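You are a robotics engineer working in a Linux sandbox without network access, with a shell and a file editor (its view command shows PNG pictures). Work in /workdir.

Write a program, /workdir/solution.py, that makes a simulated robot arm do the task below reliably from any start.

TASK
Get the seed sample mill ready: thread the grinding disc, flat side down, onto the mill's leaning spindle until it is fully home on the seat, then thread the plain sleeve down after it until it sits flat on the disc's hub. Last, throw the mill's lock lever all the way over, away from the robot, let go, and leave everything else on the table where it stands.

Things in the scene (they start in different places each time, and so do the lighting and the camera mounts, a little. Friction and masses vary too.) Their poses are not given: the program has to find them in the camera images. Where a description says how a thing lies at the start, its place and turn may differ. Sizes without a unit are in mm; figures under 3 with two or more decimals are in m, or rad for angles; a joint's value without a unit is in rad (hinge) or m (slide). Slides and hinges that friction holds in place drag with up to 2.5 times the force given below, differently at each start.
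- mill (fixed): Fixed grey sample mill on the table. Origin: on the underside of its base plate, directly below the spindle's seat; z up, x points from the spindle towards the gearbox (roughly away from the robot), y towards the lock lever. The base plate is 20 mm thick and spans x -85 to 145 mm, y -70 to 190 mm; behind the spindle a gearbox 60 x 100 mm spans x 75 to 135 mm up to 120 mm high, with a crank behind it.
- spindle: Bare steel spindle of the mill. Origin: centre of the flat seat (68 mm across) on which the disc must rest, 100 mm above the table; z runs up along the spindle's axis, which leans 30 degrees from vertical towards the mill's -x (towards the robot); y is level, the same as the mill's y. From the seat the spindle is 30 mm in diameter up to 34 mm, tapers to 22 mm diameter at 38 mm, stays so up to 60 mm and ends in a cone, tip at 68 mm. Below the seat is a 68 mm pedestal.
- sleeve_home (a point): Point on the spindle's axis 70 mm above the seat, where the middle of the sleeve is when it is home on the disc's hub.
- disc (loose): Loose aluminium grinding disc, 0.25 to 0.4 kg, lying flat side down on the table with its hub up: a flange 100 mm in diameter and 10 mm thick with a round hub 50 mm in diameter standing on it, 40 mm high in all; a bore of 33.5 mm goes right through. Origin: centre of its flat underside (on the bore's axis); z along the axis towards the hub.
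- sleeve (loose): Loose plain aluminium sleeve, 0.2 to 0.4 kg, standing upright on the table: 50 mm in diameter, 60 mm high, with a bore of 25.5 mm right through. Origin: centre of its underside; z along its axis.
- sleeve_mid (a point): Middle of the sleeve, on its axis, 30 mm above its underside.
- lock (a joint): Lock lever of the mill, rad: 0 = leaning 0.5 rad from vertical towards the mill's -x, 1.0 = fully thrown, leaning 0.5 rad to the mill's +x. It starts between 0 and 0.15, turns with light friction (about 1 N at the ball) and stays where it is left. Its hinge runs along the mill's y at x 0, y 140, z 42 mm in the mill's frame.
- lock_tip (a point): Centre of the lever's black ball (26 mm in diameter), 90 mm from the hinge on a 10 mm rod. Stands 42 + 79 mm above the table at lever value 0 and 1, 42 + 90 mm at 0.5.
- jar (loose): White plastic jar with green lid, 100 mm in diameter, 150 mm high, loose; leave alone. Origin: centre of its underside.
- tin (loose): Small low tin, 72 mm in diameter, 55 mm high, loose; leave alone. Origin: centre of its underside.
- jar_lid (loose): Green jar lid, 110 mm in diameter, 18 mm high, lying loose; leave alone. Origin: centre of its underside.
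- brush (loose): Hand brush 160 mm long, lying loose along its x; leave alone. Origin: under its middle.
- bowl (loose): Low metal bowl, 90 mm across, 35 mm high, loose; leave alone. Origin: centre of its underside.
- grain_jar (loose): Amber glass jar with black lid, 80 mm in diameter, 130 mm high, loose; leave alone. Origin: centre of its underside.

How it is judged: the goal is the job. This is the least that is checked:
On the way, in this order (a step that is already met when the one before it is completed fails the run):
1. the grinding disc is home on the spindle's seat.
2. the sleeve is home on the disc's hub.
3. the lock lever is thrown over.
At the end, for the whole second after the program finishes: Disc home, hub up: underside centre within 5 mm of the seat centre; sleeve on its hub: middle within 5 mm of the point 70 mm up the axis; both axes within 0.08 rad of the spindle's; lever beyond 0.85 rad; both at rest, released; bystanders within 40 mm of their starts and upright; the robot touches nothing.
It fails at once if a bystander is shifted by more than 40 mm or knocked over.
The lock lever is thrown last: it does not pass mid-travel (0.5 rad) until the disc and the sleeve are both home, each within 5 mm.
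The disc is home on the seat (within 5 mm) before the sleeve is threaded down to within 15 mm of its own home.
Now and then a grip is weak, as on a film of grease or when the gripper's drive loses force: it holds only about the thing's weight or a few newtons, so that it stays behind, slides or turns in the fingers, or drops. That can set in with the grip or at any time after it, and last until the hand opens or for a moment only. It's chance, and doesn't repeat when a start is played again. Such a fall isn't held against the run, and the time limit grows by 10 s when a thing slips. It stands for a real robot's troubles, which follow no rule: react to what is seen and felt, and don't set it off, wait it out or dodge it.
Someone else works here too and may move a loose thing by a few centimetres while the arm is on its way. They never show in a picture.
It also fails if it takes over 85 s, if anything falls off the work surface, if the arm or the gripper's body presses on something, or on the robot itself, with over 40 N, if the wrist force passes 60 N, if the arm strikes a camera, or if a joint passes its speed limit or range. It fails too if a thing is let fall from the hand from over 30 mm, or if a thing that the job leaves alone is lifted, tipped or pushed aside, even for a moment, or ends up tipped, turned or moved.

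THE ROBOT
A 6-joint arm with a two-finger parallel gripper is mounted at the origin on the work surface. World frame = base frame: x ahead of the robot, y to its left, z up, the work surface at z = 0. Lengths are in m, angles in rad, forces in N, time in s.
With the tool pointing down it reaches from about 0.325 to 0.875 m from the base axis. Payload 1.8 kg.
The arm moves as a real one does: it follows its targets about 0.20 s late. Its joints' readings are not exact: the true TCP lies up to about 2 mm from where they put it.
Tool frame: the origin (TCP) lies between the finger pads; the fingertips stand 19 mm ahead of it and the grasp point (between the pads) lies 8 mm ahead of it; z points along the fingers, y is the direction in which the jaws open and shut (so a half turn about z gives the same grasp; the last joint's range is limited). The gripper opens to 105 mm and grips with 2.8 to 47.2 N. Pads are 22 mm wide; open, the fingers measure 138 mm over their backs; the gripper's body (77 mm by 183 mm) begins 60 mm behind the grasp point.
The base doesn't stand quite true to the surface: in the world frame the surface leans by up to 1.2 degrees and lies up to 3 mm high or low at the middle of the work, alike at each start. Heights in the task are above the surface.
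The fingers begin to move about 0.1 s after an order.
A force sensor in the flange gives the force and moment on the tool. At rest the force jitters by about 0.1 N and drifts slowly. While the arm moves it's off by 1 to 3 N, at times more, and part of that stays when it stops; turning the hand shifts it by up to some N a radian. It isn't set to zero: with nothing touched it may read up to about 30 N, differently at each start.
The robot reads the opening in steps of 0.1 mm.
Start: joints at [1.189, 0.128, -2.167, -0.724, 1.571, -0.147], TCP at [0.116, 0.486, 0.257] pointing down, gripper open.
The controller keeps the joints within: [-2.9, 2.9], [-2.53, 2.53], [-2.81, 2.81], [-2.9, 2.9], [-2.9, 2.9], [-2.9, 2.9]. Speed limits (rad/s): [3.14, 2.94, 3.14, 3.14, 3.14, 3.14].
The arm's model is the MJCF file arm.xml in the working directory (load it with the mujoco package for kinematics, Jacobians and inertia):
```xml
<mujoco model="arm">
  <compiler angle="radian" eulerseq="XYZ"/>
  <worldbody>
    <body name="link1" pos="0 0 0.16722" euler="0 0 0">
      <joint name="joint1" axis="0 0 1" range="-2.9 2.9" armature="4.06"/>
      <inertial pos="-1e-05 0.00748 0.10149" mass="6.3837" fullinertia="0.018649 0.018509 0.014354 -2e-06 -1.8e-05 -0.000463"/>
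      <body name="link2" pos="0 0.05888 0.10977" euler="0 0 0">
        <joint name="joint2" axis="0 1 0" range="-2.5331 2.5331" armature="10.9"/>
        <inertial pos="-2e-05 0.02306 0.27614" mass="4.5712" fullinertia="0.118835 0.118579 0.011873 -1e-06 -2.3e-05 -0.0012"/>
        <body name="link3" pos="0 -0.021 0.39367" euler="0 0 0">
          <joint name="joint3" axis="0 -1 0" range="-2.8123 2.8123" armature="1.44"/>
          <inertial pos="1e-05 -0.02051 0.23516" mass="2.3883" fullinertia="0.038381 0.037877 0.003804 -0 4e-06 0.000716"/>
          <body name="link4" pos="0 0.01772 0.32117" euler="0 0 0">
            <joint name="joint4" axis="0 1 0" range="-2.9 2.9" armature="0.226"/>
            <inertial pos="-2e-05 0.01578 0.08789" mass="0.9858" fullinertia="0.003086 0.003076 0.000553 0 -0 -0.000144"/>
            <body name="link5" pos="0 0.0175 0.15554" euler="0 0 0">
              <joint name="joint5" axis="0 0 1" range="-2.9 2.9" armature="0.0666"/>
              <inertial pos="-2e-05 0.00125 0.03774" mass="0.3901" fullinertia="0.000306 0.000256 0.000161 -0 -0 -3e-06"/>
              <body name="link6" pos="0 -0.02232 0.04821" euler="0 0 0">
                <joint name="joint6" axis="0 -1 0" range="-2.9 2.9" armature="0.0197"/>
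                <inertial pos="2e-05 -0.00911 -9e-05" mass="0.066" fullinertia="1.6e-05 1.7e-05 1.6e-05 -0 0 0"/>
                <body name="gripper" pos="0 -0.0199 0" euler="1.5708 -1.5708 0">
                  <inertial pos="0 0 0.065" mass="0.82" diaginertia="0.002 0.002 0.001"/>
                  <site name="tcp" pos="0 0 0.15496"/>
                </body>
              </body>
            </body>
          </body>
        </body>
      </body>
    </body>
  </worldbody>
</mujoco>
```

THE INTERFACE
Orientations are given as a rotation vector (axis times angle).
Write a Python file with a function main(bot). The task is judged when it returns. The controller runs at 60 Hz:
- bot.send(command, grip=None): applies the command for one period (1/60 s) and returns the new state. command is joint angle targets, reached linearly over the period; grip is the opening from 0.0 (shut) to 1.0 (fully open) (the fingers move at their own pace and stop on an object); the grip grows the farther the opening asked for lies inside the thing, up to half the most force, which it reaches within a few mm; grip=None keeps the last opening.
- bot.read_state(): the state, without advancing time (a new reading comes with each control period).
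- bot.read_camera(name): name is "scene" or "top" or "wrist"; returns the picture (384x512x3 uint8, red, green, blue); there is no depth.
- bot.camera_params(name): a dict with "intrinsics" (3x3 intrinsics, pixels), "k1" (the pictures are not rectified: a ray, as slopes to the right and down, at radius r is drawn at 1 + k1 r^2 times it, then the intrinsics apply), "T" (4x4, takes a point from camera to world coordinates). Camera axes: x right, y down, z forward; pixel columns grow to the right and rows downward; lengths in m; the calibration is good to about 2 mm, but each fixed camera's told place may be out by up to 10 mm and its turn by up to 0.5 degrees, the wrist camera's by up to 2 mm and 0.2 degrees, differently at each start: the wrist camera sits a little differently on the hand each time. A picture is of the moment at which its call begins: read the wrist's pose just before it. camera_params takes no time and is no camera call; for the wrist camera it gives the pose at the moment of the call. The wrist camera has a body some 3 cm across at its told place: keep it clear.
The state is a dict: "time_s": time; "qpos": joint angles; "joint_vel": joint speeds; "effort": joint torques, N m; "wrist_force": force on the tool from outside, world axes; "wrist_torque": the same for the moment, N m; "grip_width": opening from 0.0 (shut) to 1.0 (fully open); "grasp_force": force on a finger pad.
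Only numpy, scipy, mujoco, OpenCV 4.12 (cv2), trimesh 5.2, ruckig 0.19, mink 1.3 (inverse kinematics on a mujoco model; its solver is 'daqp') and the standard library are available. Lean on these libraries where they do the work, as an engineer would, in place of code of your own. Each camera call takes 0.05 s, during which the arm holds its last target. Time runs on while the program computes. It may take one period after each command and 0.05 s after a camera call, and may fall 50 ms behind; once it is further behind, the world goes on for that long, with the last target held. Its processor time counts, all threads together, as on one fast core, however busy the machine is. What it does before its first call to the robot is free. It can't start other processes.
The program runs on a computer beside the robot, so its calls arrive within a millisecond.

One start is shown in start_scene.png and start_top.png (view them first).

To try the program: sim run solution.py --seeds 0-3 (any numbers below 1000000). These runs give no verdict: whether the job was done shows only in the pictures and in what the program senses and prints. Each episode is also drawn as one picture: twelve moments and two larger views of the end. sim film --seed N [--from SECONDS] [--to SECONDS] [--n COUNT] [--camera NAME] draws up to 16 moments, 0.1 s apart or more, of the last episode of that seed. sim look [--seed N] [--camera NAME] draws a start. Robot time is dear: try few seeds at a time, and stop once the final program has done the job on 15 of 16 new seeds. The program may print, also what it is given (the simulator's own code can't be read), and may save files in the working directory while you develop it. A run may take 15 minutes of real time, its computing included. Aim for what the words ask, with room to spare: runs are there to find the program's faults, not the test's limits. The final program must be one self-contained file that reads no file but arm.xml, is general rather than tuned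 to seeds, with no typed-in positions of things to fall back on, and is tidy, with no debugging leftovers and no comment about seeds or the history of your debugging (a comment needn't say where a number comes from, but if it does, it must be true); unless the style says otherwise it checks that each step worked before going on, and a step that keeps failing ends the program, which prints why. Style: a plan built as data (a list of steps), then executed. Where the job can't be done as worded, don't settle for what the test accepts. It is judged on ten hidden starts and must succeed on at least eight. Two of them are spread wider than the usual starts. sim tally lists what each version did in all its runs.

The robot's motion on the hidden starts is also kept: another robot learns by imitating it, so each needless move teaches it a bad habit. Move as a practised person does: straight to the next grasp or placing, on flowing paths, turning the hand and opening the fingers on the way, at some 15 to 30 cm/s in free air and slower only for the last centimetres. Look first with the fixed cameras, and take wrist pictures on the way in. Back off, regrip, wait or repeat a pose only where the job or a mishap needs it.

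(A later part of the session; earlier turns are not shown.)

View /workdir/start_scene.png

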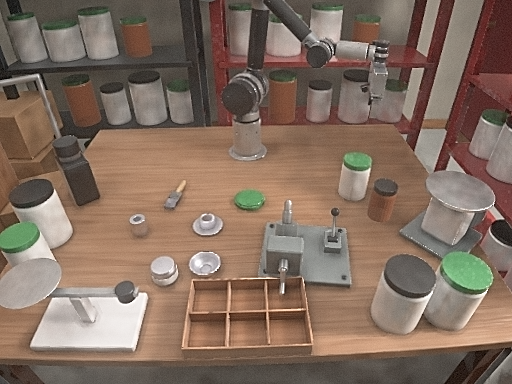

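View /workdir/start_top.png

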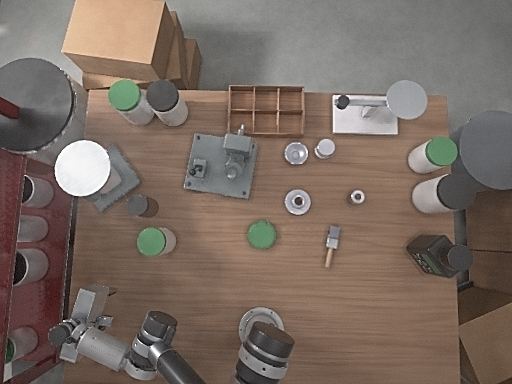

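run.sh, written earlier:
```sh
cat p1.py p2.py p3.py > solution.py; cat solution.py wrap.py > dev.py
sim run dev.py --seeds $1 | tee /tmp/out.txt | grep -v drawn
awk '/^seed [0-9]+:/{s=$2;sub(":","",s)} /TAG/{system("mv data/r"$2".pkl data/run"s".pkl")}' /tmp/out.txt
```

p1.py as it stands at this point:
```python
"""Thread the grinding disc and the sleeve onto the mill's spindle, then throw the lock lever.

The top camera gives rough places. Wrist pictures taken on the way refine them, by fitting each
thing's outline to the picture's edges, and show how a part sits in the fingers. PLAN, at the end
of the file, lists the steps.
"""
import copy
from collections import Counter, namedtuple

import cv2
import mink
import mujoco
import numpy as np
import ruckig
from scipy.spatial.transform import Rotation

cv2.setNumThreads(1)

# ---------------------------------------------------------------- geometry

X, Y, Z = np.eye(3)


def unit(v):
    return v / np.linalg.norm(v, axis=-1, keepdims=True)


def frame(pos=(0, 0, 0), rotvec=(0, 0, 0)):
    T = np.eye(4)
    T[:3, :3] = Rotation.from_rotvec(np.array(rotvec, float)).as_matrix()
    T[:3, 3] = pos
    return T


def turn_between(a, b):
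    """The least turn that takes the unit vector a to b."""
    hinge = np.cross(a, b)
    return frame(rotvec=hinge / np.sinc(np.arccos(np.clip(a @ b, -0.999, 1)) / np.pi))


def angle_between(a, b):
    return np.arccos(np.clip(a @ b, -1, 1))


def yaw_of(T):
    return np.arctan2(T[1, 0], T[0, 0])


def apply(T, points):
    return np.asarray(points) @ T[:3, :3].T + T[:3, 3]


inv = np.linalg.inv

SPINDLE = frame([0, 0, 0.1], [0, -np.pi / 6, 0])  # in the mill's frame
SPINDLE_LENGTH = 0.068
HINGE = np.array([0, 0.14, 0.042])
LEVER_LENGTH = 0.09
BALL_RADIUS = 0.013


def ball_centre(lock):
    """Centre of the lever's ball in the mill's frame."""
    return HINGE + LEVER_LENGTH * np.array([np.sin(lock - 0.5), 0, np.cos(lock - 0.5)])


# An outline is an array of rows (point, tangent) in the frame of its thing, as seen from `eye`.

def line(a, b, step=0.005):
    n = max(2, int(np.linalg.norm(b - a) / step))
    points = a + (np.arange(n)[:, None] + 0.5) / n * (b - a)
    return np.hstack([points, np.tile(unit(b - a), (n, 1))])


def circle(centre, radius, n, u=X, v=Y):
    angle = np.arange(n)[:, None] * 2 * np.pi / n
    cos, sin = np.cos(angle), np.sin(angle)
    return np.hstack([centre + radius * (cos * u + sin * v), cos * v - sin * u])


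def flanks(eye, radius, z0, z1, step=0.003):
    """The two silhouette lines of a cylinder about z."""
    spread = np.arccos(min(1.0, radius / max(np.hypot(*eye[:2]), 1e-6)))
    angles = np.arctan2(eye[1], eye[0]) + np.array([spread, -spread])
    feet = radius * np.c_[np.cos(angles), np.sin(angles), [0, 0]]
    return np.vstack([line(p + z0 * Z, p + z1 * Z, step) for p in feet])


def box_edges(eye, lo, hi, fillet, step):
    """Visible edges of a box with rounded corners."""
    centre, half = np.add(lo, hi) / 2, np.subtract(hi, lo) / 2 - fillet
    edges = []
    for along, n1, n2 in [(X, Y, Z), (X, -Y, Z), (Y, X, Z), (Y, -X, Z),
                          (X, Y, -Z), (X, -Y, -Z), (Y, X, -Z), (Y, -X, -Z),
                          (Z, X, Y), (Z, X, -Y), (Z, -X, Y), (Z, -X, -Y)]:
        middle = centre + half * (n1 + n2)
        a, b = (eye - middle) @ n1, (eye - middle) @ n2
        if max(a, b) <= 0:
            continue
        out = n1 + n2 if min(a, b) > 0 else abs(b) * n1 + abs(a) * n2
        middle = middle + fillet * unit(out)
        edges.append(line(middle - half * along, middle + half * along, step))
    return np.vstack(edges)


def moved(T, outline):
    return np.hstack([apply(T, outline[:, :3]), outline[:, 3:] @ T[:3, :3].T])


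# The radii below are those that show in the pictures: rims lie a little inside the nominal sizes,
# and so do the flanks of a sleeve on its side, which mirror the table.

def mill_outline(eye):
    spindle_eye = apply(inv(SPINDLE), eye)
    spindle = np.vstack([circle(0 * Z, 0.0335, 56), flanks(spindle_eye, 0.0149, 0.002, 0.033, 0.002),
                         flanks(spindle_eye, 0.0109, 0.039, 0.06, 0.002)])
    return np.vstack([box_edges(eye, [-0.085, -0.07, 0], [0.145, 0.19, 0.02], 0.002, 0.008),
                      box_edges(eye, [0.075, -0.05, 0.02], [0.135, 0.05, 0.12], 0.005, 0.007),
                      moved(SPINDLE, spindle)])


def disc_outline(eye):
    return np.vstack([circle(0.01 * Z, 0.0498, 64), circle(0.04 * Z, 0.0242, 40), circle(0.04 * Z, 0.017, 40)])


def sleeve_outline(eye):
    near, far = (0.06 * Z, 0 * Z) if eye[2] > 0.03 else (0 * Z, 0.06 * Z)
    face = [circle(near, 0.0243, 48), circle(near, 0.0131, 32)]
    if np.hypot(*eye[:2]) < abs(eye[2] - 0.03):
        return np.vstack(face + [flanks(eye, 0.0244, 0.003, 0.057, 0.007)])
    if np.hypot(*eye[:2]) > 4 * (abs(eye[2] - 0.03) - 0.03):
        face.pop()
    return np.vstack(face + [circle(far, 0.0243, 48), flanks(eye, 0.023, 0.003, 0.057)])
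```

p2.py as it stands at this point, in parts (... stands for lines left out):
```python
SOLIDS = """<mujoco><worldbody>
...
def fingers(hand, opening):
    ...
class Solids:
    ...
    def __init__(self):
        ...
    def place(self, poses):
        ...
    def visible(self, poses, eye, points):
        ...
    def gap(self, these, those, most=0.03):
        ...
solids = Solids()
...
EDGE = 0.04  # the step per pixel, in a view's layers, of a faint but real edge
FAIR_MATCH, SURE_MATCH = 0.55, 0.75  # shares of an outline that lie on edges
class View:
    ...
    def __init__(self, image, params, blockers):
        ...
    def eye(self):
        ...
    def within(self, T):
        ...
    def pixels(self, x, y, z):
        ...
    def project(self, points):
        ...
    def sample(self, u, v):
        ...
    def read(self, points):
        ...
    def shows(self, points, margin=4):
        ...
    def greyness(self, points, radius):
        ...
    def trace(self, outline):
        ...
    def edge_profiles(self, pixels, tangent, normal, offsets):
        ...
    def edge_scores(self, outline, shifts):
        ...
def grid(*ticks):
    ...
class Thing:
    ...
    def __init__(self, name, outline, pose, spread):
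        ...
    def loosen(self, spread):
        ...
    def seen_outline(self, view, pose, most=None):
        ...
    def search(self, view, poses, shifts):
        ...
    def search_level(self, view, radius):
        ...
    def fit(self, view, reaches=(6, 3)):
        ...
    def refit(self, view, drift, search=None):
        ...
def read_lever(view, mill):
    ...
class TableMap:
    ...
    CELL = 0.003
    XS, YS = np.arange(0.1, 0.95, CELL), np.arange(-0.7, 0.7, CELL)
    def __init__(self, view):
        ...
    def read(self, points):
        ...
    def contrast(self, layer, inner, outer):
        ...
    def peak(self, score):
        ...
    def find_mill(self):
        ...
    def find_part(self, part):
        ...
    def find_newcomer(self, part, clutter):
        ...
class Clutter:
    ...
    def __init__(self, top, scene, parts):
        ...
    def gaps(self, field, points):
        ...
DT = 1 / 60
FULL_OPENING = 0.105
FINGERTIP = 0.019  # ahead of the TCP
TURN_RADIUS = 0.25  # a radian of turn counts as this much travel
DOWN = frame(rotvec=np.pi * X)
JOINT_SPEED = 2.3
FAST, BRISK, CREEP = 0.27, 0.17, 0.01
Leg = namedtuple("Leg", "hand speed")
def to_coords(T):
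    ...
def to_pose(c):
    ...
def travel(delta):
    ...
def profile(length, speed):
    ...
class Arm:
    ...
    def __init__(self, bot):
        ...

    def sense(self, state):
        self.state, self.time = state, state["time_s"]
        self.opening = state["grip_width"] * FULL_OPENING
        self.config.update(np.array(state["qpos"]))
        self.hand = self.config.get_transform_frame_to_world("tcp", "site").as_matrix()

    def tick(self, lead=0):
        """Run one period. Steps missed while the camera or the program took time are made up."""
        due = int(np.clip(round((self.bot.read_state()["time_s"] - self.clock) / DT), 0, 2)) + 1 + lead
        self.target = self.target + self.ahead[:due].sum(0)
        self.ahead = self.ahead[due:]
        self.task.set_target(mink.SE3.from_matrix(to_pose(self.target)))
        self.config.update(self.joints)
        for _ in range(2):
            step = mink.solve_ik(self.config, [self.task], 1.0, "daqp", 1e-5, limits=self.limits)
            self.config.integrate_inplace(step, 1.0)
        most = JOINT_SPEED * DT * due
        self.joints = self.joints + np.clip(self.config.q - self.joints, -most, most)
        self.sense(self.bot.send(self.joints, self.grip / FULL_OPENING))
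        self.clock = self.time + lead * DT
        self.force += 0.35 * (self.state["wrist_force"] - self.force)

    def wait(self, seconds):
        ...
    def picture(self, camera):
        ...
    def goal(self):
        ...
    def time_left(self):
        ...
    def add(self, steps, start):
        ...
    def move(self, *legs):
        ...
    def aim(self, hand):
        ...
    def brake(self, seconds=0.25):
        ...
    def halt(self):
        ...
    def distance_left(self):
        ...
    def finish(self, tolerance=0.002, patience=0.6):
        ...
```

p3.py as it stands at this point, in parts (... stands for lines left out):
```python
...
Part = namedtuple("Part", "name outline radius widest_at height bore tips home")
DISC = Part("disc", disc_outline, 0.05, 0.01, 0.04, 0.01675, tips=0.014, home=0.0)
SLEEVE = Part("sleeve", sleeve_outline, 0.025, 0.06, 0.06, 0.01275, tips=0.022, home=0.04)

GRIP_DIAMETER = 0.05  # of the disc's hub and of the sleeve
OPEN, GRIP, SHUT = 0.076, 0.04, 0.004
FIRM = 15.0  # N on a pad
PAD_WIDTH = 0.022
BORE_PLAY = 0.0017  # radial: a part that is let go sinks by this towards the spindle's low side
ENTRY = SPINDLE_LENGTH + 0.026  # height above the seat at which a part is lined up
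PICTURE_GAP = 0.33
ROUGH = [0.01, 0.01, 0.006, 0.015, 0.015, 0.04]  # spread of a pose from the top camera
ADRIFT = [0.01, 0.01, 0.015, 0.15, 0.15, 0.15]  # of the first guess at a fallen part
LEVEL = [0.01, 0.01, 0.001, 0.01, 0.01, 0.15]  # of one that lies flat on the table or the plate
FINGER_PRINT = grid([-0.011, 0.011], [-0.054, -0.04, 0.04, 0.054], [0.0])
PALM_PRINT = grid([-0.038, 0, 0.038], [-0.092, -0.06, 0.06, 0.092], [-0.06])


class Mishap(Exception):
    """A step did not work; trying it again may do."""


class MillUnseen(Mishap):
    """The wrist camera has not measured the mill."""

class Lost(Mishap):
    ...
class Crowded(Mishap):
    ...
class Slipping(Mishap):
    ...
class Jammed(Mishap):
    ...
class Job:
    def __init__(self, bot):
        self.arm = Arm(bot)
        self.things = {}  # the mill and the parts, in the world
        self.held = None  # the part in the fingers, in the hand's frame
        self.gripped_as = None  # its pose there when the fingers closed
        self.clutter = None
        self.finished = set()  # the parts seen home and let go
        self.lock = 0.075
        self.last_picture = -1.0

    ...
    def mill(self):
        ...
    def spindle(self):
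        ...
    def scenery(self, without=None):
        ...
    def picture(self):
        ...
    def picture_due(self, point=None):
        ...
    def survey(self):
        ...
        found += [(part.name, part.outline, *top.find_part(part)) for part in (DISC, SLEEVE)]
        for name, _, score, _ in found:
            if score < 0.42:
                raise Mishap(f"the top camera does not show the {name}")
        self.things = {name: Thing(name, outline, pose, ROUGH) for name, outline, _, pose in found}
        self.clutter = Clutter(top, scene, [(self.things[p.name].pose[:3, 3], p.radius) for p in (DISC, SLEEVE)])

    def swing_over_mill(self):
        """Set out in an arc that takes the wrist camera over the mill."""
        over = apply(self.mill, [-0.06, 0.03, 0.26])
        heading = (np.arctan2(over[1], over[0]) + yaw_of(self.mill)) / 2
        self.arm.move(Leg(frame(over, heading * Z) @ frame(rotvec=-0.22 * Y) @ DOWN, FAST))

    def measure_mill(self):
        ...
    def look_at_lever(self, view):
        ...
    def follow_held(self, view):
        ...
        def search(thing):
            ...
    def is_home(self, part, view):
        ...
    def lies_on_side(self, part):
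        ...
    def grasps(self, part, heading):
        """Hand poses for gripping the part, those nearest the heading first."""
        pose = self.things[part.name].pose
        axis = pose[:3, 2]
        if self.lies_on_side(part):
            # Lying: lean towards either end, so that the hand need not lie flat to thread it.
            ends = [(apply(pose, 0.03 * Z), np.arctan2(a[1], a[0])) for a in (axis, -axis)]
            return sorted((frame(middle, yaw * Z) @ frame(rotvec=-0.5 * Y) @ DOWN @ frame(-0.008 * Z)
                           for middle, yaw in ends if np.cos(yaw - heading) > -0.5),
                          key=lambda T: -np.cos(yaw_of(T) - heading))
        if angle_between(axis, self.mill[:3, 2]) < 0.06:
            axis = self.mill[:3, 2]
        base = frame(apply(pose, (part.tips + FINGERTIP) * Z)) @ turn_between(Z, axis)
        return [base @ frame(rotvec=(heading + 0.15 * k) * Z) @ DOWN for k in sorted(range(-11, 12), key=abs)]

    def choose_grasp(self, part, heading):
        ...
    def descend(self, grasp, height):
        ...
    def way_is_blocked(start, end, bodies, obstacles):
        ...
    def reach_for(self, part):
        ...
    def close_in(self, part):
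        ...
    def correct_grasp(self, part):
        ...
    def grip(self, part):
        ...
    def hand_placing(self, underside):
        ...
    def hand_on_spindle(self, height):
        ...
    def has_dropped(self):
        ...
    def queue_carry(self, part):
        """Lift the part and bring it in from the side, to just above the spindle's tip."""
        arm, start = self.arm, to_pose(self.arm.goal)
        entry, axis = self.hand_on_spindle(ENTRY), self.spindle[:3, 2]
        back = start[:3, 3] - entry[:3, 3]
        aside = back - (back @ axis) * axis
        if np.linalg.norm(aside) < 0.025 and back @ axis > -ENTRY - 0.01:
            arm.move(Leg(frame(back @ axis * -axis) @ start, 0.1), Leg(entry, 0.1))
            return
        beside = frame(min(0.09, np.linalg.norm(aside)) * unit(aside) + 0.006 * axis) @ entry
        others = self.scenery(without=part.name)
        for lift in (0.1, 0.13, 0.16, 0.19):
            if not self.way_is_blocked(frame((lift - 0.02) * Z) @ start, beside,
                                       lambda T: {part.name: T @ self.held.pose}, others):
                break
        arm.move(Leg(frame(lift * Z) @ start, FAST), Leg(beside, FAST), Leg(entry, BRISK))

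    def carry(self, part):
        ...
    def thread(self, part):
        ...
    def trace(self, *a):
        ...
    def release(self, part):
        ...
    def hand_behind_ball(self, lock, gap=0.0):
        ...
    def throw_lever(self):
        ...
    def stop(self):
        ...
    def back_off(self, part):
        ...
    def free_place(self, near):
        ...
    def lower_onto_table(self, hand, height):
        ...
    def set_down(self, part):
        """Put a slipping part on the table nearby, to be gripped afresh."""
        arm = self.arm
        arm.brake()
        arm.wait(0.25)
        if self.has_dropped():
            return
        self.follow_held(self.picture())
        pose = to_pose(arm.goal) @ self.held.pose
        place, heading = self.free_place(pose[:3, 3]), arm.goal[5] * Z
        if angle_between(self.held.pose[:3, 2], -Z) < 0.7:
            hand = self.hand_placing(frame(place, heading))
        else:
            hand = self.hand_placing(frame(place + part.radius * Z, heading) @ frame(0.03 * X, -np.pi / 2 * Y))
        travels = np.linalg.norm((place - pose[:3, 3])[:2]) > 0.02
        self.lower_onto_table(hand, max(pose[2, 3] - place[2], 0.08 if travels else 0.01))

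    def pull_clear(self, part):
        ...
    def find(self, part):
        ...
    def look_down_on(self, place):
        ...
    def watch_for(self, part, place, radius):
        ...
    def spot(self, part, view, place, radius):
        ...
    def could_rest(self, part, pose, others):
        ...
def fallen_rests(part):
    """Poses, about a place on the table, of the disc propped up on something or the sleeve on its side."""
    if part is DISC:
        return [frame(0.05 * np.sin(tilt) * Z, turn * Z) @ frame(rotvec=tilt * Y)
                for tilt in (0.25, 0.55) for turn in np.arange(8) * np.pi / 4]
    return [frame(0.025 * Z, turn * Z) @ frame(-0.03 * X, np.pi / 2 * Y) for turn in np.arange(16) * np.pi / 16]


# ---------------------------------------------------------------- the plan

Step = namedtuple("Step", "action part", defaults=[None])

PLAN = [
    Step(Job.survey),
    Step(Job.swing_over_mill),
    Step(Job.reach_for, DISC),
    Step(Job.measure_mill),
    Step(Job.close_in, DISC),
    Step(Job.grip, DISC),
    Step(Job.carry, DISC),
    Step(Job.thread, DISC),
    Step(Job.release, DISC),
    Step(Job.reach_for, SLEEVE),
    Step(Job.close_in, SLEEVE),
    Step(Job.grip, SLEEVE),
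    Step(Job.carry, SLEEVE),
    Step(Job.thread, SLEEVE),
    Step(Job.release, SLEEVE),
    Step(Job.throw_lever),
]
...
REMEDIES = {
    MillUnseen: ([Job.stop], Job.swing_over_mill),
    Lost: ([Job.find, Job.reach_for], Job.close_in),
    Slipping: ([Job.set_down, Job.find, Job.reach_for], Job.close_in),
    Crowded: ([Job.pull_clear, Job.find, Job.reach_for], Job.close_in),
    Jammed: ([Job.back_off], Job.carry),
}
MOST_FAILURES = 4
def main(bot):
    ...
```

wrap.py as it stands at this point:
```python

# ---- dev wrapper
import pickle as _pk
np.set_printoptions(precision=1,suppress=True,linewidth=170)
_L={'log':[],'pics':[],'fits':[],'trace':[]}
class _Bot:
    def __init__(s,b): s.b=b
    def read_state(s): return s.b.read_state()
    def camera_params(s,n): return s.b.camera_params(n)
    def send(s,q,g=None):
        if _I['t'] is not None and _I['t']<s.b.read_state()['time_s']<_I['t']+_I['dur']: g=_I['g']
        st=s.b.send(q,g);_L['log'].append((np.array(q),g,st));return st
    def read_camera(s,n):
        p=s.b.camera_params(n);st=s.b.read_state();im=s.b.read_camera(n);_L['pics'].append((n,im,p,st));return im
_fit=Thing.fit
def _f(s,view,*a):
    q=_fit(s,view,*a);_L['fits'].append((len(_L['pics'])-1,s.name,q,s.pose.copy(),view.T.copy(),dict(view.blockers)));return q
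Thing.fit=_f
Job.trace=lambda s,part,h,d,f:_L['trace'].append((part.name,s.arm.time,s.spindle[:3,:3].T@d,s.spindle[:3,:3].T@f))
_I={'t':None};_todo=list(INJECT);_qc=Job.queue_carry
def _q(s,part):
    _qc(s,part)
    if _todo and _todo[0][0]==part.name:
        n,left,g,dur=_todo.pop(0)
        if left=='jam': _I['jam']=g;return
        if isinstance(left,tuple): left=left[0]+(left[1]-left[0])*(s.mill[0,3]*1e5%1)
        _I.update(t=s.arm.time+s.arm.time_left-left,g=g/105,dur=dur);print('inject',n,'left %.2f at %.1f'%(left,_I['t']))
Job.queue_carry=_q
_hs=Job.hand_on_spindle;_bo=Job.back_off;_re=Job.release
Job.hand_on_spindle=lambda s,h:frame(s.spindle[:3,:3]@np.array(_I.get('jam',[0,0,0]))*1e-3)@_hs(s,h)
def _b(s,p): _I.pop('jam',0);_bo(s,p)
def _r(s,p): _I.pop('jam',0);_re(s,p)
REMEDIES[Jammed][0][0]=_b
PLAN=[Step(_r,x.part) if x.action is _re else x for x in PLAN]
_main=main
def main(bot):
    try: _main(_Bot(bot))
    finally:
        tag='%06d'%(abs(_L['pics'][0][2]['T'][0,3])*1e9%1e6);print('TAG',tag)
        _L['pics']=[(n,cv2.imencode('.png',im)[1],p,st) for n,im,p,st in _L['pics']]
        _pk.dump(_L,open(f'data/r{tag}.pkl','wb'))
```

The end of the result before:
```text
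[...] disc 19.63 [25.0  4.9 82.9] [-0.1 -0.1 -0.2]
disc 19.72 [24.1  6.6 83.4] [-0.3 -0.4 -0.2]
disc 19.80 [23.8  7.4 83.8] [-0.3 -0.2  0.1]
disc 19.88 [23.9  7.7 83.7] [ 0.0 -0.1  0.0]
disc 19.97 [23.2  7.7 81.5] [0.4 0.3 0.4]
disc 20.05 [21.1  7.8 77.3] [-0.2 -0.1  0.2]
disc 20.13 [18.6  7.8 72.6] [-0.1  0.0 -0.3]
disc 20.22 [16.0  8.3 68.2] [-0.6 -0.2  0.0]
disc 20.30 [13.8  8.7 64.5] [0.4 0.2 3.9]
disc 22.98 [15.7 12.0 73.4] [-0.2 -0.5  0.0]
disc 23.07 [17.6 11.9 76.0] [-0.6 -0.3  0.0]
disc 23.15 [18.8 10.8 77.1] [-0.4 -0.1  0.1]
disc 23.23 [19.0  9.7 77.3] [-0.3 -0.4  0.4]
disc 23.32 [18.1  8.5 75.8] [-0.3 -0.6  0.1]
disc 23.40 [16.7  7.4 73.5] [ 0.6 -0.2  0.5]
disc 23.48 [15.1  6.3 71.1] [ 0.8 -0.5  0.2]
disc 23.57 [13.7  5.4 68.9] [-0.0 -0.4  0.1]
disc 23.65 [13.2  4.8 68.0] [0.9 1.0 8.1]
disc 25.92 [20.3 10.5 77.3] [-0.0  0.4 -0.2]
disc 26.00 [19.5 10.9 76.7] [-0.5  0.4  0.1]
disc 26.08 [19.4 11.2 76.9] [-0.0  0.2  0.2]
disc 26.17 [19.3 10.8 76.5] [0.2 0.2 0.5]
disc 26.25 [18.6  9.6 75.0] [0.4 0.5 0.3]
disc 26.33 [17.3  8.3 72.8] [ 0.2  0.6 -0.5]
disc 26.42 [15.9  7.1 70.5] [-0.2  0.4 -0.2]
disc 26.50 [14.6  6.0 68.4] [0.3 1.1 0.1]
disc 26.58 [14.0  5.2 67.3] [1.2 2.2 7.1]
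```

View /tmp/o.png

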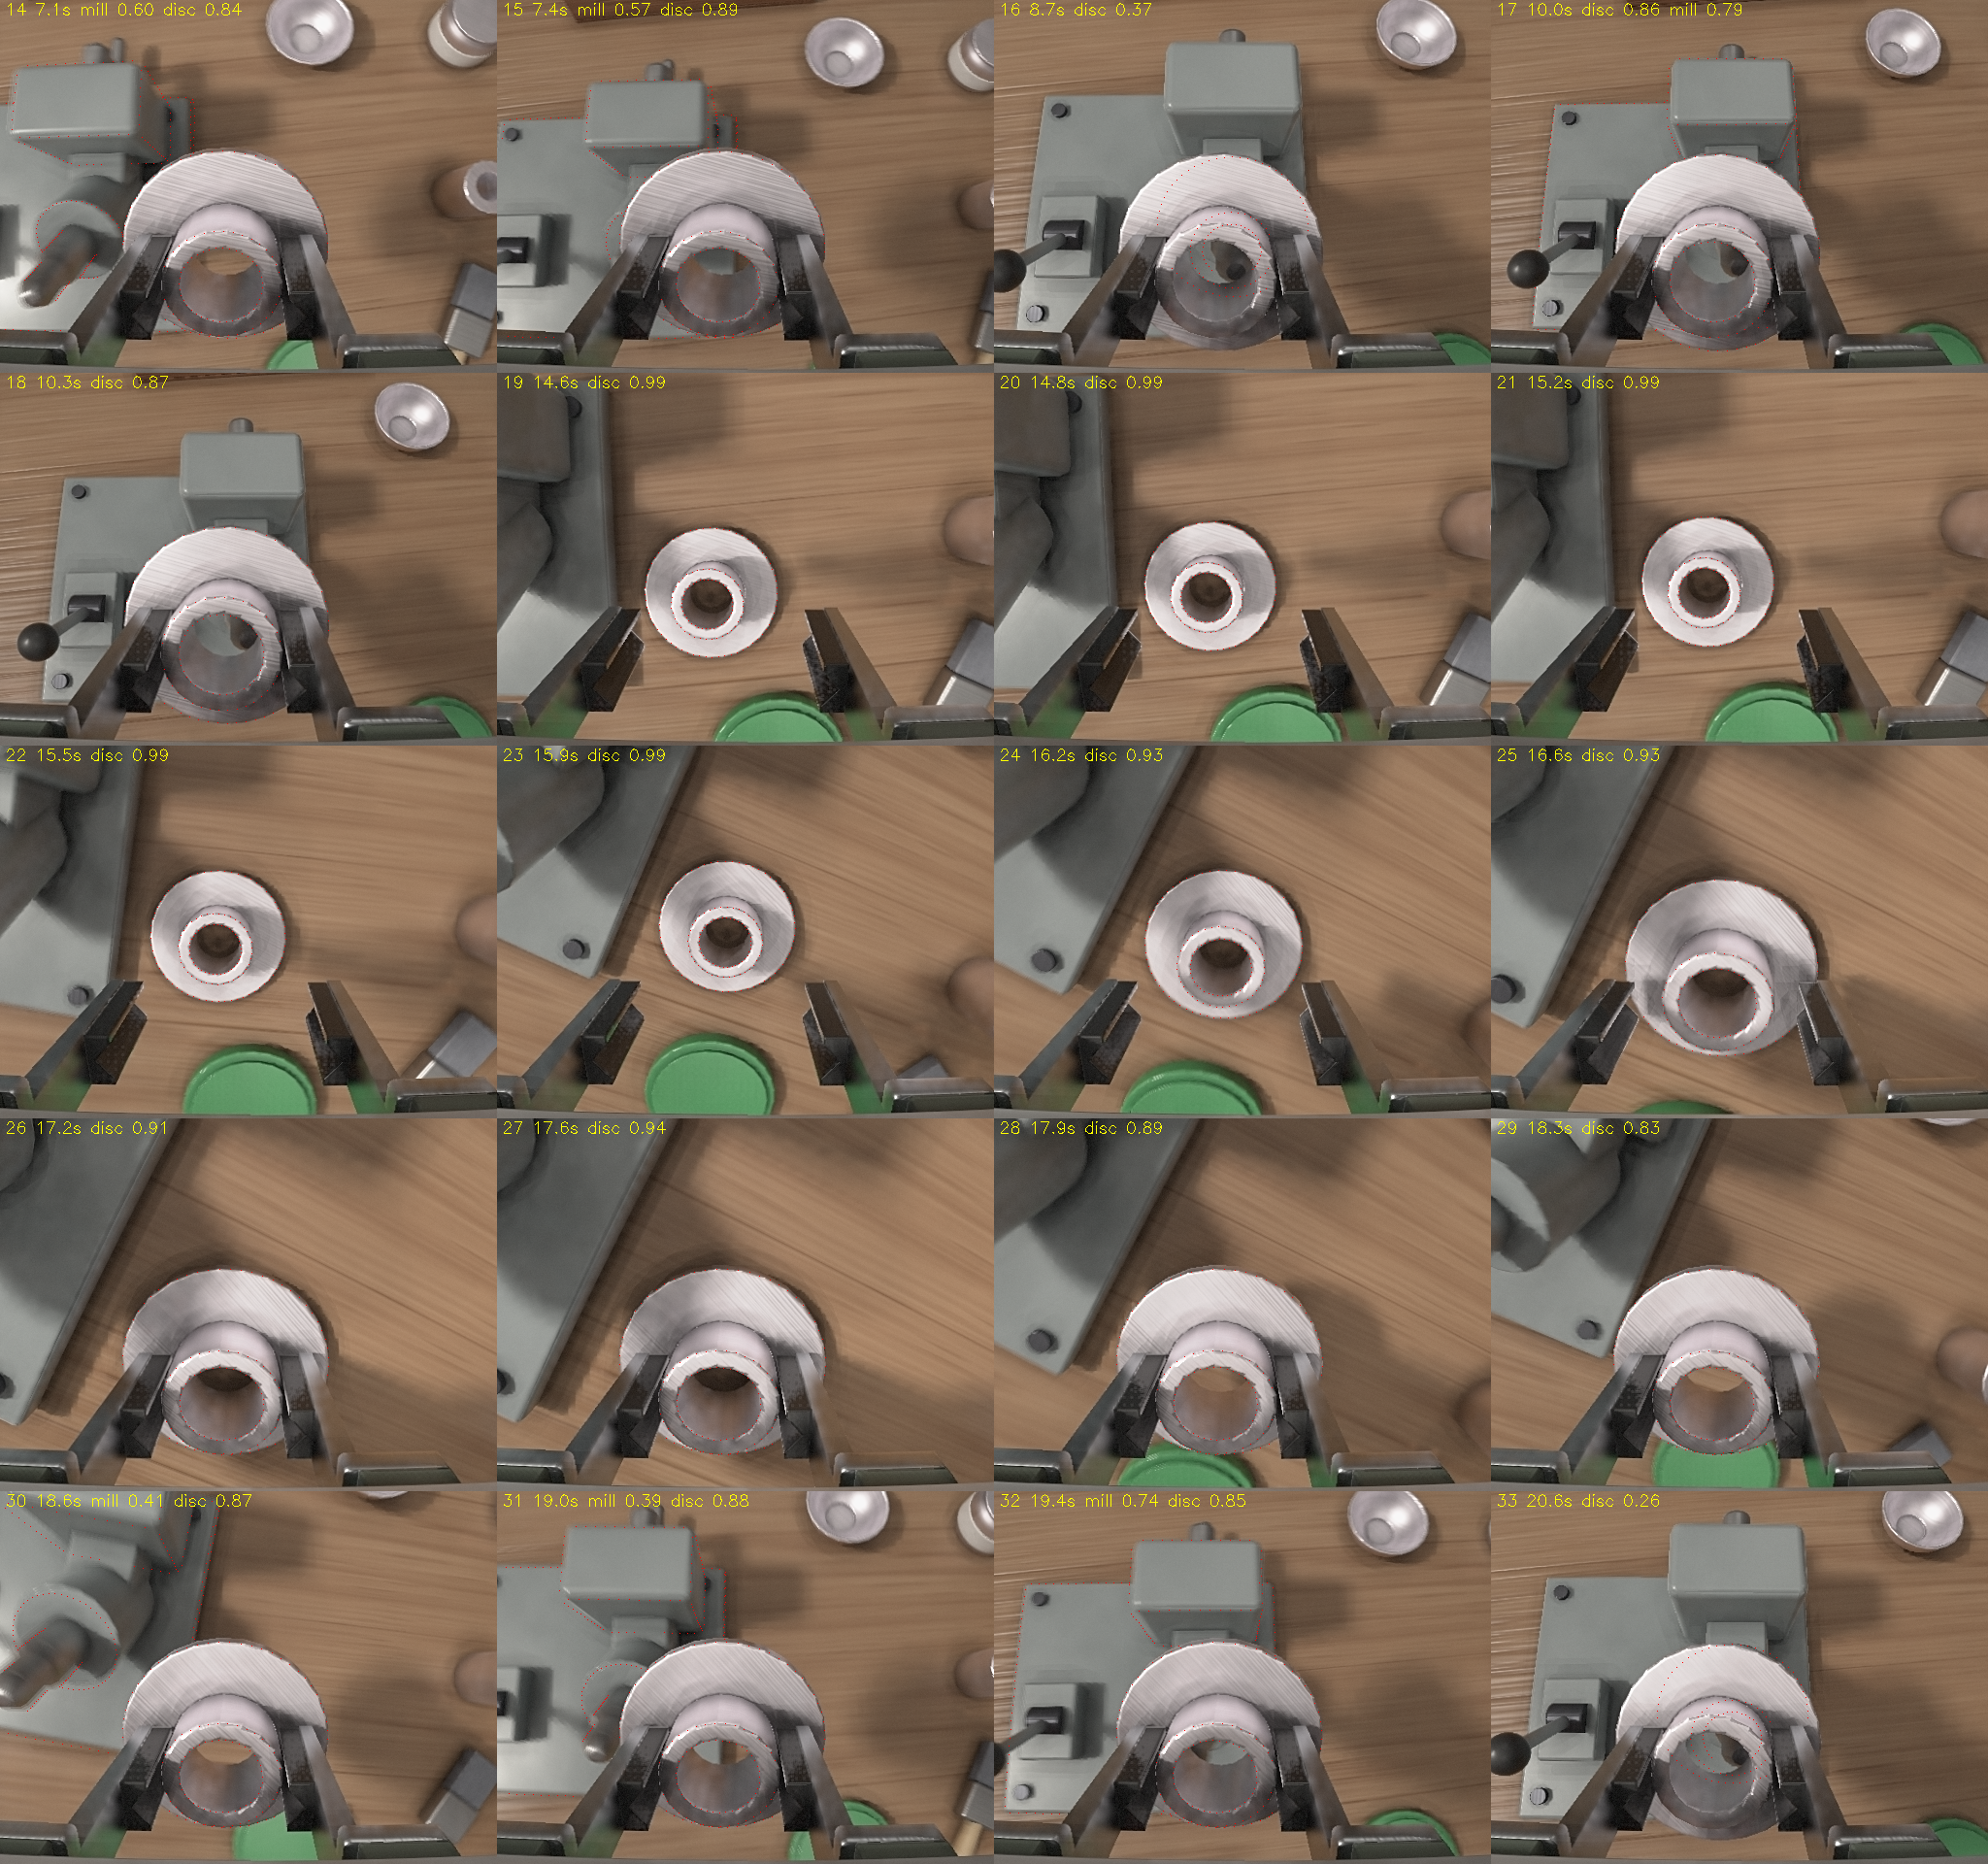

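```bash
cd /workdir; cat > /tmp/e.py <<'E'
exec(open('solution.py').read())
import pickle,base
np.set_printoptions(precision=2,suppress=True,linewidth=170)
for s in (32,31,30,23,3,1,7):
    Q=np.array([l[0] for l in pickle.load(open(f'data/run{s}.pkl','rb'))['log']]);print(s,Q.min(0),Q.max(0))
K=base.Kin()
def ik(T):
    q=np.array([0,0.1,-2.1,-.7,1.57,0]);c=to_coords(T)
    for u in np.linspace(0,1,8): q=K.ik(c*u+(1-u)*np.array([.5,0,.25,0,0,0]),q)
    for _ in range(4): q=K.ik(c,q)
    return q
for x in (.41,.44,.47,.5,.53,.56,.6):
  for y,yaw in ((.05,0),(.2,-.3)):
    S=frame([x,y,0],yaw*Z)@SPINDLE
    print(x,y,*[np.array([ik(S@frame([0,dy,h])@frame(rotvec=l*Y)@DOWN)[2] for dy,h in((-.09,.135),(0,.127),(0,.033))]) for l in (0,.15,.3,.45)])
E
python /tmp/e.py
```

```text
Traceback (most recent call last):
  File "/tmp/e.py", line 2, in <module>
    import pickle,base
ModuleNotFoundError: No module named 'base'
```

```bash
cd /workdir; PYTHONPATH=. python /tmp/e.py
```

```text
Traceback (most recent call last):
  File "/tmp/e.py", line 1, in <module>
    exec(open('solution.py').read())
    ~~~~^^^^^^^^^^^^^^^^^^^^^^^^^^^^
  File "<string>", line 10, in <module>
ModuleNotFoundError: No module named 'cv2'
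```

```bash
cd /workdir; python - < /tmp/e.py
```

```text
32 [-0.47 -0.16 -2.76 -2.85  1.47 -0.81] [ 1.19  1.04 -2.03 -0.72  1.68  0.12]
31 [-0.55  0.05 -2.55 -2.13  1.33 -0.37] [ 1.19  0.93 -1.67 -0.72  1.61  0.63]
30 [-0.72 -0.04 -2.66 -2.26  1.52 -0.45] [ 1.19  0.94 -1.68 -0.72  1.74  0.3 ]
23 [-0.81  0.   -2.61 -2.35  1.52 -0.57] [ 1.19  1.22 -1.52  0.1   1.86  0.34]
3 [-0.82 -0.1  -2.76 -2.48  1.52 -0.5 ] [ 1.19  0.98 -2.02 -0.72  1.75  0.34]
1 [-0.84 -0.16 -2.76 -2.5   1.52 -0.68] [ 1.19  1.   -1.98 -0.72  1.89  0.04]
7 [-0.87 -0.09 -2.76 -2.48  1.37 -0.48] [ 1.19  0.98 -1.96 -0.72  1.69  0.59]
0.41 0.05 [-2.81 -2.81 -2.79] [-2.81 -2.81 -2.81] [-2.81 -2.81 -2.78] [-2.7  -2.71 -2.69]
0.41 0.2 [-2.81 -2.74 -2.63] [-2.81 -2.68 -2.63] [-2.8  -2.61 -2.59] [-2.69 -2.53 -2.53]
0.44 0.05 [-2.81 -2.81 -2.72] [-2.81 -2.81 -2.73] [-2.76 -2.76 -2.68] [-2.63 -2.63 -2.6 ]
0.44 0.2 [-2.81 -2.66 -2.55] [-2.81 -2.61 -2.55] [-2.73 -2.54 -2.51] [-2.63 -2.46 -2.44]
0.47 0.05 [-2.81 -2.81 -2.64] [-2.79 -2.78 -2.64] [-2.68 -2.68 -2.59] [-2.56 -2.56 -2.5 ]
0.47 0.2 [-2.81 -2.59 -2.47] [-2.75 -2.54 -2.46] [-2.66 -2.47 -2.42] [-2.55 -2.39 -2.36]
0.5 0.05 [-2.77 -2.75 -2.55] [-2.7  -2.69 -2.54] [-2.6  -2.59 -2.49] [-2.48 -2.47 -2.41]
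0.5 0.2 [-2.72 -2.51 -2.39] [-2.66 -2.46 -2.38] [-2.58 -2.4  -2.34] [-2.48 -2.31 -2.27]
0.53 0.05 [-2.67 -2.65 -2.46] [-2.61 -2.59 -2.45] [-2.51 -2.5  -2.4 ] [-2.39 -2.39 -2.31]
0.53 0.2 [-2.63 -2.43 -2.31] [-2.58 -2.39 -2.29] [-2.5  -2.32 -2.25] [-2.4  -2.23 -2.18]
0.56 0.05 [-2.58 -2.56 -2.37] [-2.51 -2.5  -2.36] [-2.42 -2.41 -2.3 ] [-2.31 -2.3  -2.22]
0.56 0.2 [-2.55 -2.35 -2.22] [-2.49 -2.3  -2.21] [-2.42 -2.24 -2.16] [-2.32 -2.15 -2.09]
0.6 0.05 [-2.45 -2.43 -2.25] [-2.39 -2.38 -2.23] [-2.3  -2.29 -2.17] [-2.19 -2.18 -2.09]
0.6 0.2 [-2.43 -2.24 -2.1 ] [-2.38 -2.19 -2.09] [-2.3  -2.12 -2.04] [-2.2  -2.03 -1.96]
```

```bash
cd /workdir; python - <<'E'
s=open('p1.py').read()
s=s.replace("np.hypot(*eye[:2]) < abs(eye[2] - 0.03):","np.hypot(*eye[:2]) < 1.6 * abs(eye[2] - 0.03):")
open('p1.py','w').write(s)
s=open('p2.py').read()
a=s.index("        self.task.set_target(");b=s.index("        most = JOINT")
s=s[:a]+s[b:]
s=s.replace("np.clip(self.config.q - self.joints, -most, most)","np.clip(self.solve(to_pose(self.target), self.joints) - self.joints, -most, most)")
s=s.replace('''    def tick(self''','''    def solve(self, hand, joints, rounds=2):
        self.task.set_target(mink.SE3.from_matrix(hand))
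        self.config.update(joints)
        for _ in range(rounds):
            step = mink.solve_ik(self.config, [self.task], 1.0, "daqp", 1e-5, limits=self.limits)
            self.config.integrate_inplace(step, 1.0)
        return self.config.q

    def elbow_at(self, hand):
        """How far the elbow must fold to put the hand there."""
        return abs(self.solve(hand, np.r_[np.arctan2(hand[1, 3], hand[0, 3]), self.joints[1:5], 0], 4)[2])

    def tick(self''')
open('p2.py','w').write(s)
s=open('p3.py').read()
s=s.replace('''        base = frame(apply(pose, (part.tips + FINGERTIP) * Z)) @ turn_between(Z, axis)
        return [base @ frame(rotvec=(heading + 0.15 * k) * Z) @ DOWN for k in sorted(range(-11, 12), key=abs)]''','''        base = frame(pose[:3, 3]) @ turn_between(Z, axis)
        return [base @ frame(rotvec=(heading + 0.15 * k) * Z) @ grip_on(part, self.lean)
                for k in sorted(range(-11, 12), key=abs)]''')
s=s.replace('''class Mishap(''','''def grip_on(part, lean):
    """The hand's pose in the frame of an upright part, leaning about the line of the jaws."""
    height = part.tips + PAD_WIDTH / 2 * (np.cos(lean) + np.sin(lean))
    return frame(height * Z, lean * Y) @ DOWN @ frame((PAD_WIDTH / 2 - FINGERTIP) * Z)


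class Mishap(''',1)
s=s.replace('''    def swing_over_mill(''','''    def choose_lean(self):
        """Lean the grip if the mill is so near that the elbow could not fold enough to thread otherwise."""
        entries = [self.spindle @ frame([0, -side, ENTRY]) for side in (SIDE_STEP, 0)]
        for self.lean in np.linspace(0, np.pi / 6, 8):
            if all(self.arm.elbow_at(entry @ grip_on(SLEEVE, self.lean)) < ELBOW_FOLD for entry in entries):
                return

    def swing_over_mill(''')
s=s.replace("        self.lock = 0.075\n","        self.lean = 0.0\n        self.lock = 0.075\n")
s=s.replace("PICTURE_GAP = 0.33","SIDE_STEP = 0.09  # how far beside the spindle it reaches that height\nELBOW_FOLD = 2.69\nPICTURE_GAP = 0.33")
s=s.replace('''        beside = frame(min(0.09, np.linalg.norm(aside)) * unit(aside) + 0.006 * axis) @ entry
''','''        aside *= min(1, SIDE_STEP / np.linalg.norm(aside))
        aside -= min(0, aside @ self.spindle[:3, 0]) * self.spindle[:3, 0]
        beside = frame(aside + 0.006 * axis) @ entry
''')
s=s.replace("-Z) < 0.7:","-Z) < 0.8:")
s=s.replace("    Step(Job.swing_over_mill),","    Step(Job.choose_lean),\n    Step(Job.swing_over_mill),").replace("    Step(Job.measure_mill),","    Step(Job.measure_mill),\n    Step(Job.choose_lean),")
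open('p3.py','w').write(s)
w=open('wrap.py').read()
w=w.replace("_main=main","""_cl=Job.choose_lean
def _c(s): _cl(s);print('lean %.2f'%s.lean,s.mill[:2,3]*1e3)
PLAN=[Step(_c) if x.action is _cl else x for x in PLAN]
_main=main""")
w=w.replace("        _L['pics']=[","        _Q=np.array([l[0] for l in _L['log']]);print('elbow %.2f j4 %.2f'%(_Q[:,2].min(),_Q[:,3].min()))\n        _L['pics']=[")
open('wrap.py','w').write(w)
E
bash run.sh 32; bash run.sh 1;  python ana.py 32 ftp 2 19.5
```

```bash
cd /workdir; cp $(ls -t pics/film_*_32.png | head -1) /tmp/o2.png
```

View /tmp/o2.png

```text
seed 32: ran (24.19 s, 0.33 s of it while the program computed)
  peaks (forces smoothed over 0.04 s; joint_speed as a share of its limit): {'wrist_N': 20.62, 'joint_speed': 0.32}
  printed:
    lean 0.37 [462.5  66.9]
    lean 0.37 [461.   53.8]
    Done at 22.7 s: disc and sleeve home, lever at 0.97 rad.
    TAG 168532
    elbow -2.66 j4 -1.72
1 run
seed 1: ran (24.02 s, 0.28 s of it while the program computed)
  peaks (forces smoothed over 0.04 s; joint_speed as a share of its limit): {'wrist_N': 20.09, 'joint_speed': 0.31}
  printed:
    lean 0.22 [481.1  77.6]
    lean 0.22 [486.4  68.7]
    Done at 22.5 s: disc and sleeve home, lever at 0.98 rad.
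    TAG 282691
    elbow -2.67 j4 -1.98
1 run
2 2.12 mill 0.67 [434.6  56.7 143.6] [-0.2  0.4] -5.4
3 2.47 mill 0.58 [435.8  56.7 143.3] [-0.1  0.2] -5.4
4 3.25 disc 0.81 [ 551.6 -199.4   -4.9] [0.1 1.1] 
5 3.60 disc 0.72 [ 552.0 -199.0   -4.8] [-0.0  0.9] 
6 3.95 disc 0.74 [ 552.8 -199.0   -4.6] [-0.1  0.7] 
7 4.30 disc 0.99 [ 552.0 -198.1   -5.5] [0.0 0.4] 
8 4.65 disc 0.96 [ 551.5 -198.4   -5.1] [0.1 0.3] 
9 5.33 disc 0.90 [ 9.8 -0.2 33.6] [-20.0   0.3] 
10 5.68 disc 0.88 [ 9.9 -0.2 33.7] [-20.0   0.3] 
11 6.03 disc 0.86 [ 9.4 -0.5 34.3] [-19.9   0.3] 
12 6.38 disc 0.90 [ 9.3 -0.5 34.4] [-19.8   0.3] 
13 6.73 disc 0.86 [ 9.8 -0.3 34.0] [-19.9   0.3] 
14 7.08 mill 0.66 [436.8  57.4 143.6] [0.0 0.3] -5.5
14 7.08 disc 0.86 [ 9.9 -0.2 33.6] [-19.9   0.3] 
15 7.43 mill 0.61 [436.9  57.1 143.1] [0.0 0.3] -5.5
15 7.43 disc 0.85 [10.1 -0.2 33.6] [-20.1   0.4] 
16 10.58 disc 0.92 [460.0  53.4  98.8] [-28.4   2.2] 
17 12.10 sleeve 0.67 [ 469.8 -295.3   -3.4] [-0.2  0.1] 
18 12.45 sleeve 0.73 [ 470.7 -295.8   -3.4] [-0.4  0.1] 
19 12.80 sleeve 0.93 [ 471.7 -295.8   -2.8] [-0.3 -0.3] 
20 13.15 sleeve 0.91 [ 471.6 -295.5   -3.2] [-0.2 -0.3] 
21 13.50 sleeve 0.89 [ 470.7 -295.4   -3.0] [-0.0 -0.3] 
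22 14.18 sleeve 0.89 [12.5 -0.4 41.6] [-20.3   0.6] 
23 14.53 sleeve 0.91 [12.3 -0.5 42.0] [-20.2   0.6] 
24 14.88 sleeve 0.90 [11.9 -0.6 42.3] [-20.1   0.7] 
25 15.23 sleeve 0.91 [11.6 -0.7 42.6] [-19.9   0.7] 
26 15.58 sleeve 0.84 [11.4 -0.6 42.7] [-19.9   0.7] 
27 15.93 mill 0.71 [437.1  57.0 143.0] [0.0 0.3] -5.5
27 15.93 sleeve 0.81 [11.9 -0.4 42.2] [-20.2   0.7] 
28 16.28 mill 0.66 [437.3  57.1 142.5] [-0.0  0.3] -5.6
28 16.28 sleeve 0.82 [12.3 -0.5 42.2] [-20.5   0.7] 
29 16.63 mill 0.40 [436.8  57.8 142.5] [0.0 0.3] -5.6
29 16.63 sleeve 0.88 [12.5 -0.5 42.1] [-20.6   0.8] 
30 18.92 sleeve 0.87 [441.1  55.0 134.2] [-28.5   2.5] 
disc 7.75 [  5.1 -19.6  96.3] [0.1 0.2 0.0]
disc 7.83 [  3.1 -11.5  95.7] [0.1 0.3 0.4]
disc 7.92 [ 2.0 -6.2 95.0] [-0.2  0.2  0.2]
disc 8.00 [ 1.5 -3.2 93.9] [-0.0  0.0  0.0]
disc 8.08 [ 1.4 -1.8 91.4] [-0.3  0.1  0.6]
disc 8.17 [ 0.8 -1.0 87.2] [-0.1 -0.1  0.2]
disc 8.25 [-0.1 -0.6 82.3] [-0.2 -0.0 -0.1]
disc 8.33 [-1.0 -0.4 77.5] [-0.1 -0.3  0.1]
disc 8.42 [-1.7 -0.3 72.9] [ 0.1 -0.1  0.1]
disc 8.50 [-2.4 -0.1 68.4] [-0.2  0.7  0.4]
disc 8.58 [-3.3 -0.0 64.0] [-0.0  0.0 -0.0]
disc 8.67 [-3.8  0.1 59.5] [ 0.1 -0.7 -0.3]
disc 8.75 [-2.5  0.4 55.2] [ 0.1 -0.2  0.3]
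disc 8.83 [-1.5  0.6 50.7] [ 0.5 -0.5  0.4]
disc 8.92 [-1.0  0.9 46.2] [ 0.3 -0.4  0.1]
disc 9.00 [-0.7  1.1 41.7] [ 0.4 -0.0  0.1]
disc 9.08 [-0.5  1.3 37.2] [ 0.4 -0.0  0.5]
disc 9.17 [-0.3  1.4 32.7] [ 0.5 -2.1  2.1]
disc 9.25 [-0.1  1.2 28.3] [ 0.9 -6.0  2.2]
disc 9.33 [ 0.0  1.0 23.7] [ 1.0 -6.4  1.8]
disc 9.42 [ 0.0  0.8 19.1] [ 0.5 -5.4  1.1]
disc 9.50 [-0.0  0.6 14.5] [ 0.3 -3.6  0.3]
disc 9.58 [-0.3  0.3 10.0] [ 0.4 -2.1 -0.2]
disc 9.67 [-0.5 -0.0  6.4] [ 0.4 -1.0  0.1]
disc 9.75 [-0.6 -0.3  4.4] [ 0.3 -0.7  0.4]
disc 9.83 [-0.3 -0.5  3.4] [ 0.2 -0.2  0.1]
disc 9.92 [ 0.2 -0.7  2.8] [0.1 0.3 0.3]
disc 10.00 [ 0.4 -0.8  2.0] [0.1 0.2 0.2]
disc 10.08 [ 0.4 -0.9  1.1] [0.3 0.2 0.3]
disc 10.17 [ 0.3 -0.9  0.1] [0.1 0.3 0.2]
sleeve 16.95 [-2.5 -6.7 54.5] [0.1 0.0 0.1]
sleeve 17.03 [-1.7 -3.6 54.2] [ 0.1 -0.7  0.1]
sleeve 17.12 [-0.9 -2.0 53.9] [ 0.4 -0.1  0.2]
sleeve 17.20 [ 0.0 -1.1 52.7] [-0.0 -0.0  0.3]
sleeve 17.28 [ 0.4 -0.6 49.6] [-0.3 -0.1  0.3]
sleeve 17.37 [ 0.0 -0.4 45.1] [ 0.0 -0.0 -0.3]
sleeve 17.45 [-0.4 -0.2 40.3] [ 0.3  0.1 -0.0]
sleeve 17.53 [-0.5  0.0 35.6] [ 0.0  0.3 -0.3]
sleeve 17.62 [-0.4  0.2 31.2] [ 0.4 -0.5  0.3]
sleeve 17.70 [-0.3  0.4 26.8] [-0.0 -0.5  0.6]
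sleeve 17.78 [-0.2  0.6 22.4] [ 0.3 -0.1  0.2]
sleeve 17.87 [ 0.1  0.5 18.0] [ 0.3 -2.5  1.3]
sleeve 17.95 [ 0.3  0.5 13.6] [ 1.0 -5.4  1.3]
sleeve 18.03 [0.2 0.5 9.3] [ 1.8 -7.5  1.8]
sleeve 18.12 [0.0 0.5 6.1] [ 2.6 -8.4  2.0]
sleeve 18.20 [0.1 0.5 4.3] [ 2.6 -9.2  2.2]
sleeve 18.28 [0.2 0.5 3.2] [  2.3 -10.0   2.6]
sleeve 18.37 [0.3 0.4 2.4] [ 1.8 -9.7  2.3]
sleeve 18.45 [0.2 0.2 1.5] [ 1.2 -4.1  0.9]
sleeve 18.53 [0.3 0.0 0.7] [ 0.8 -2.4  5.0]
```

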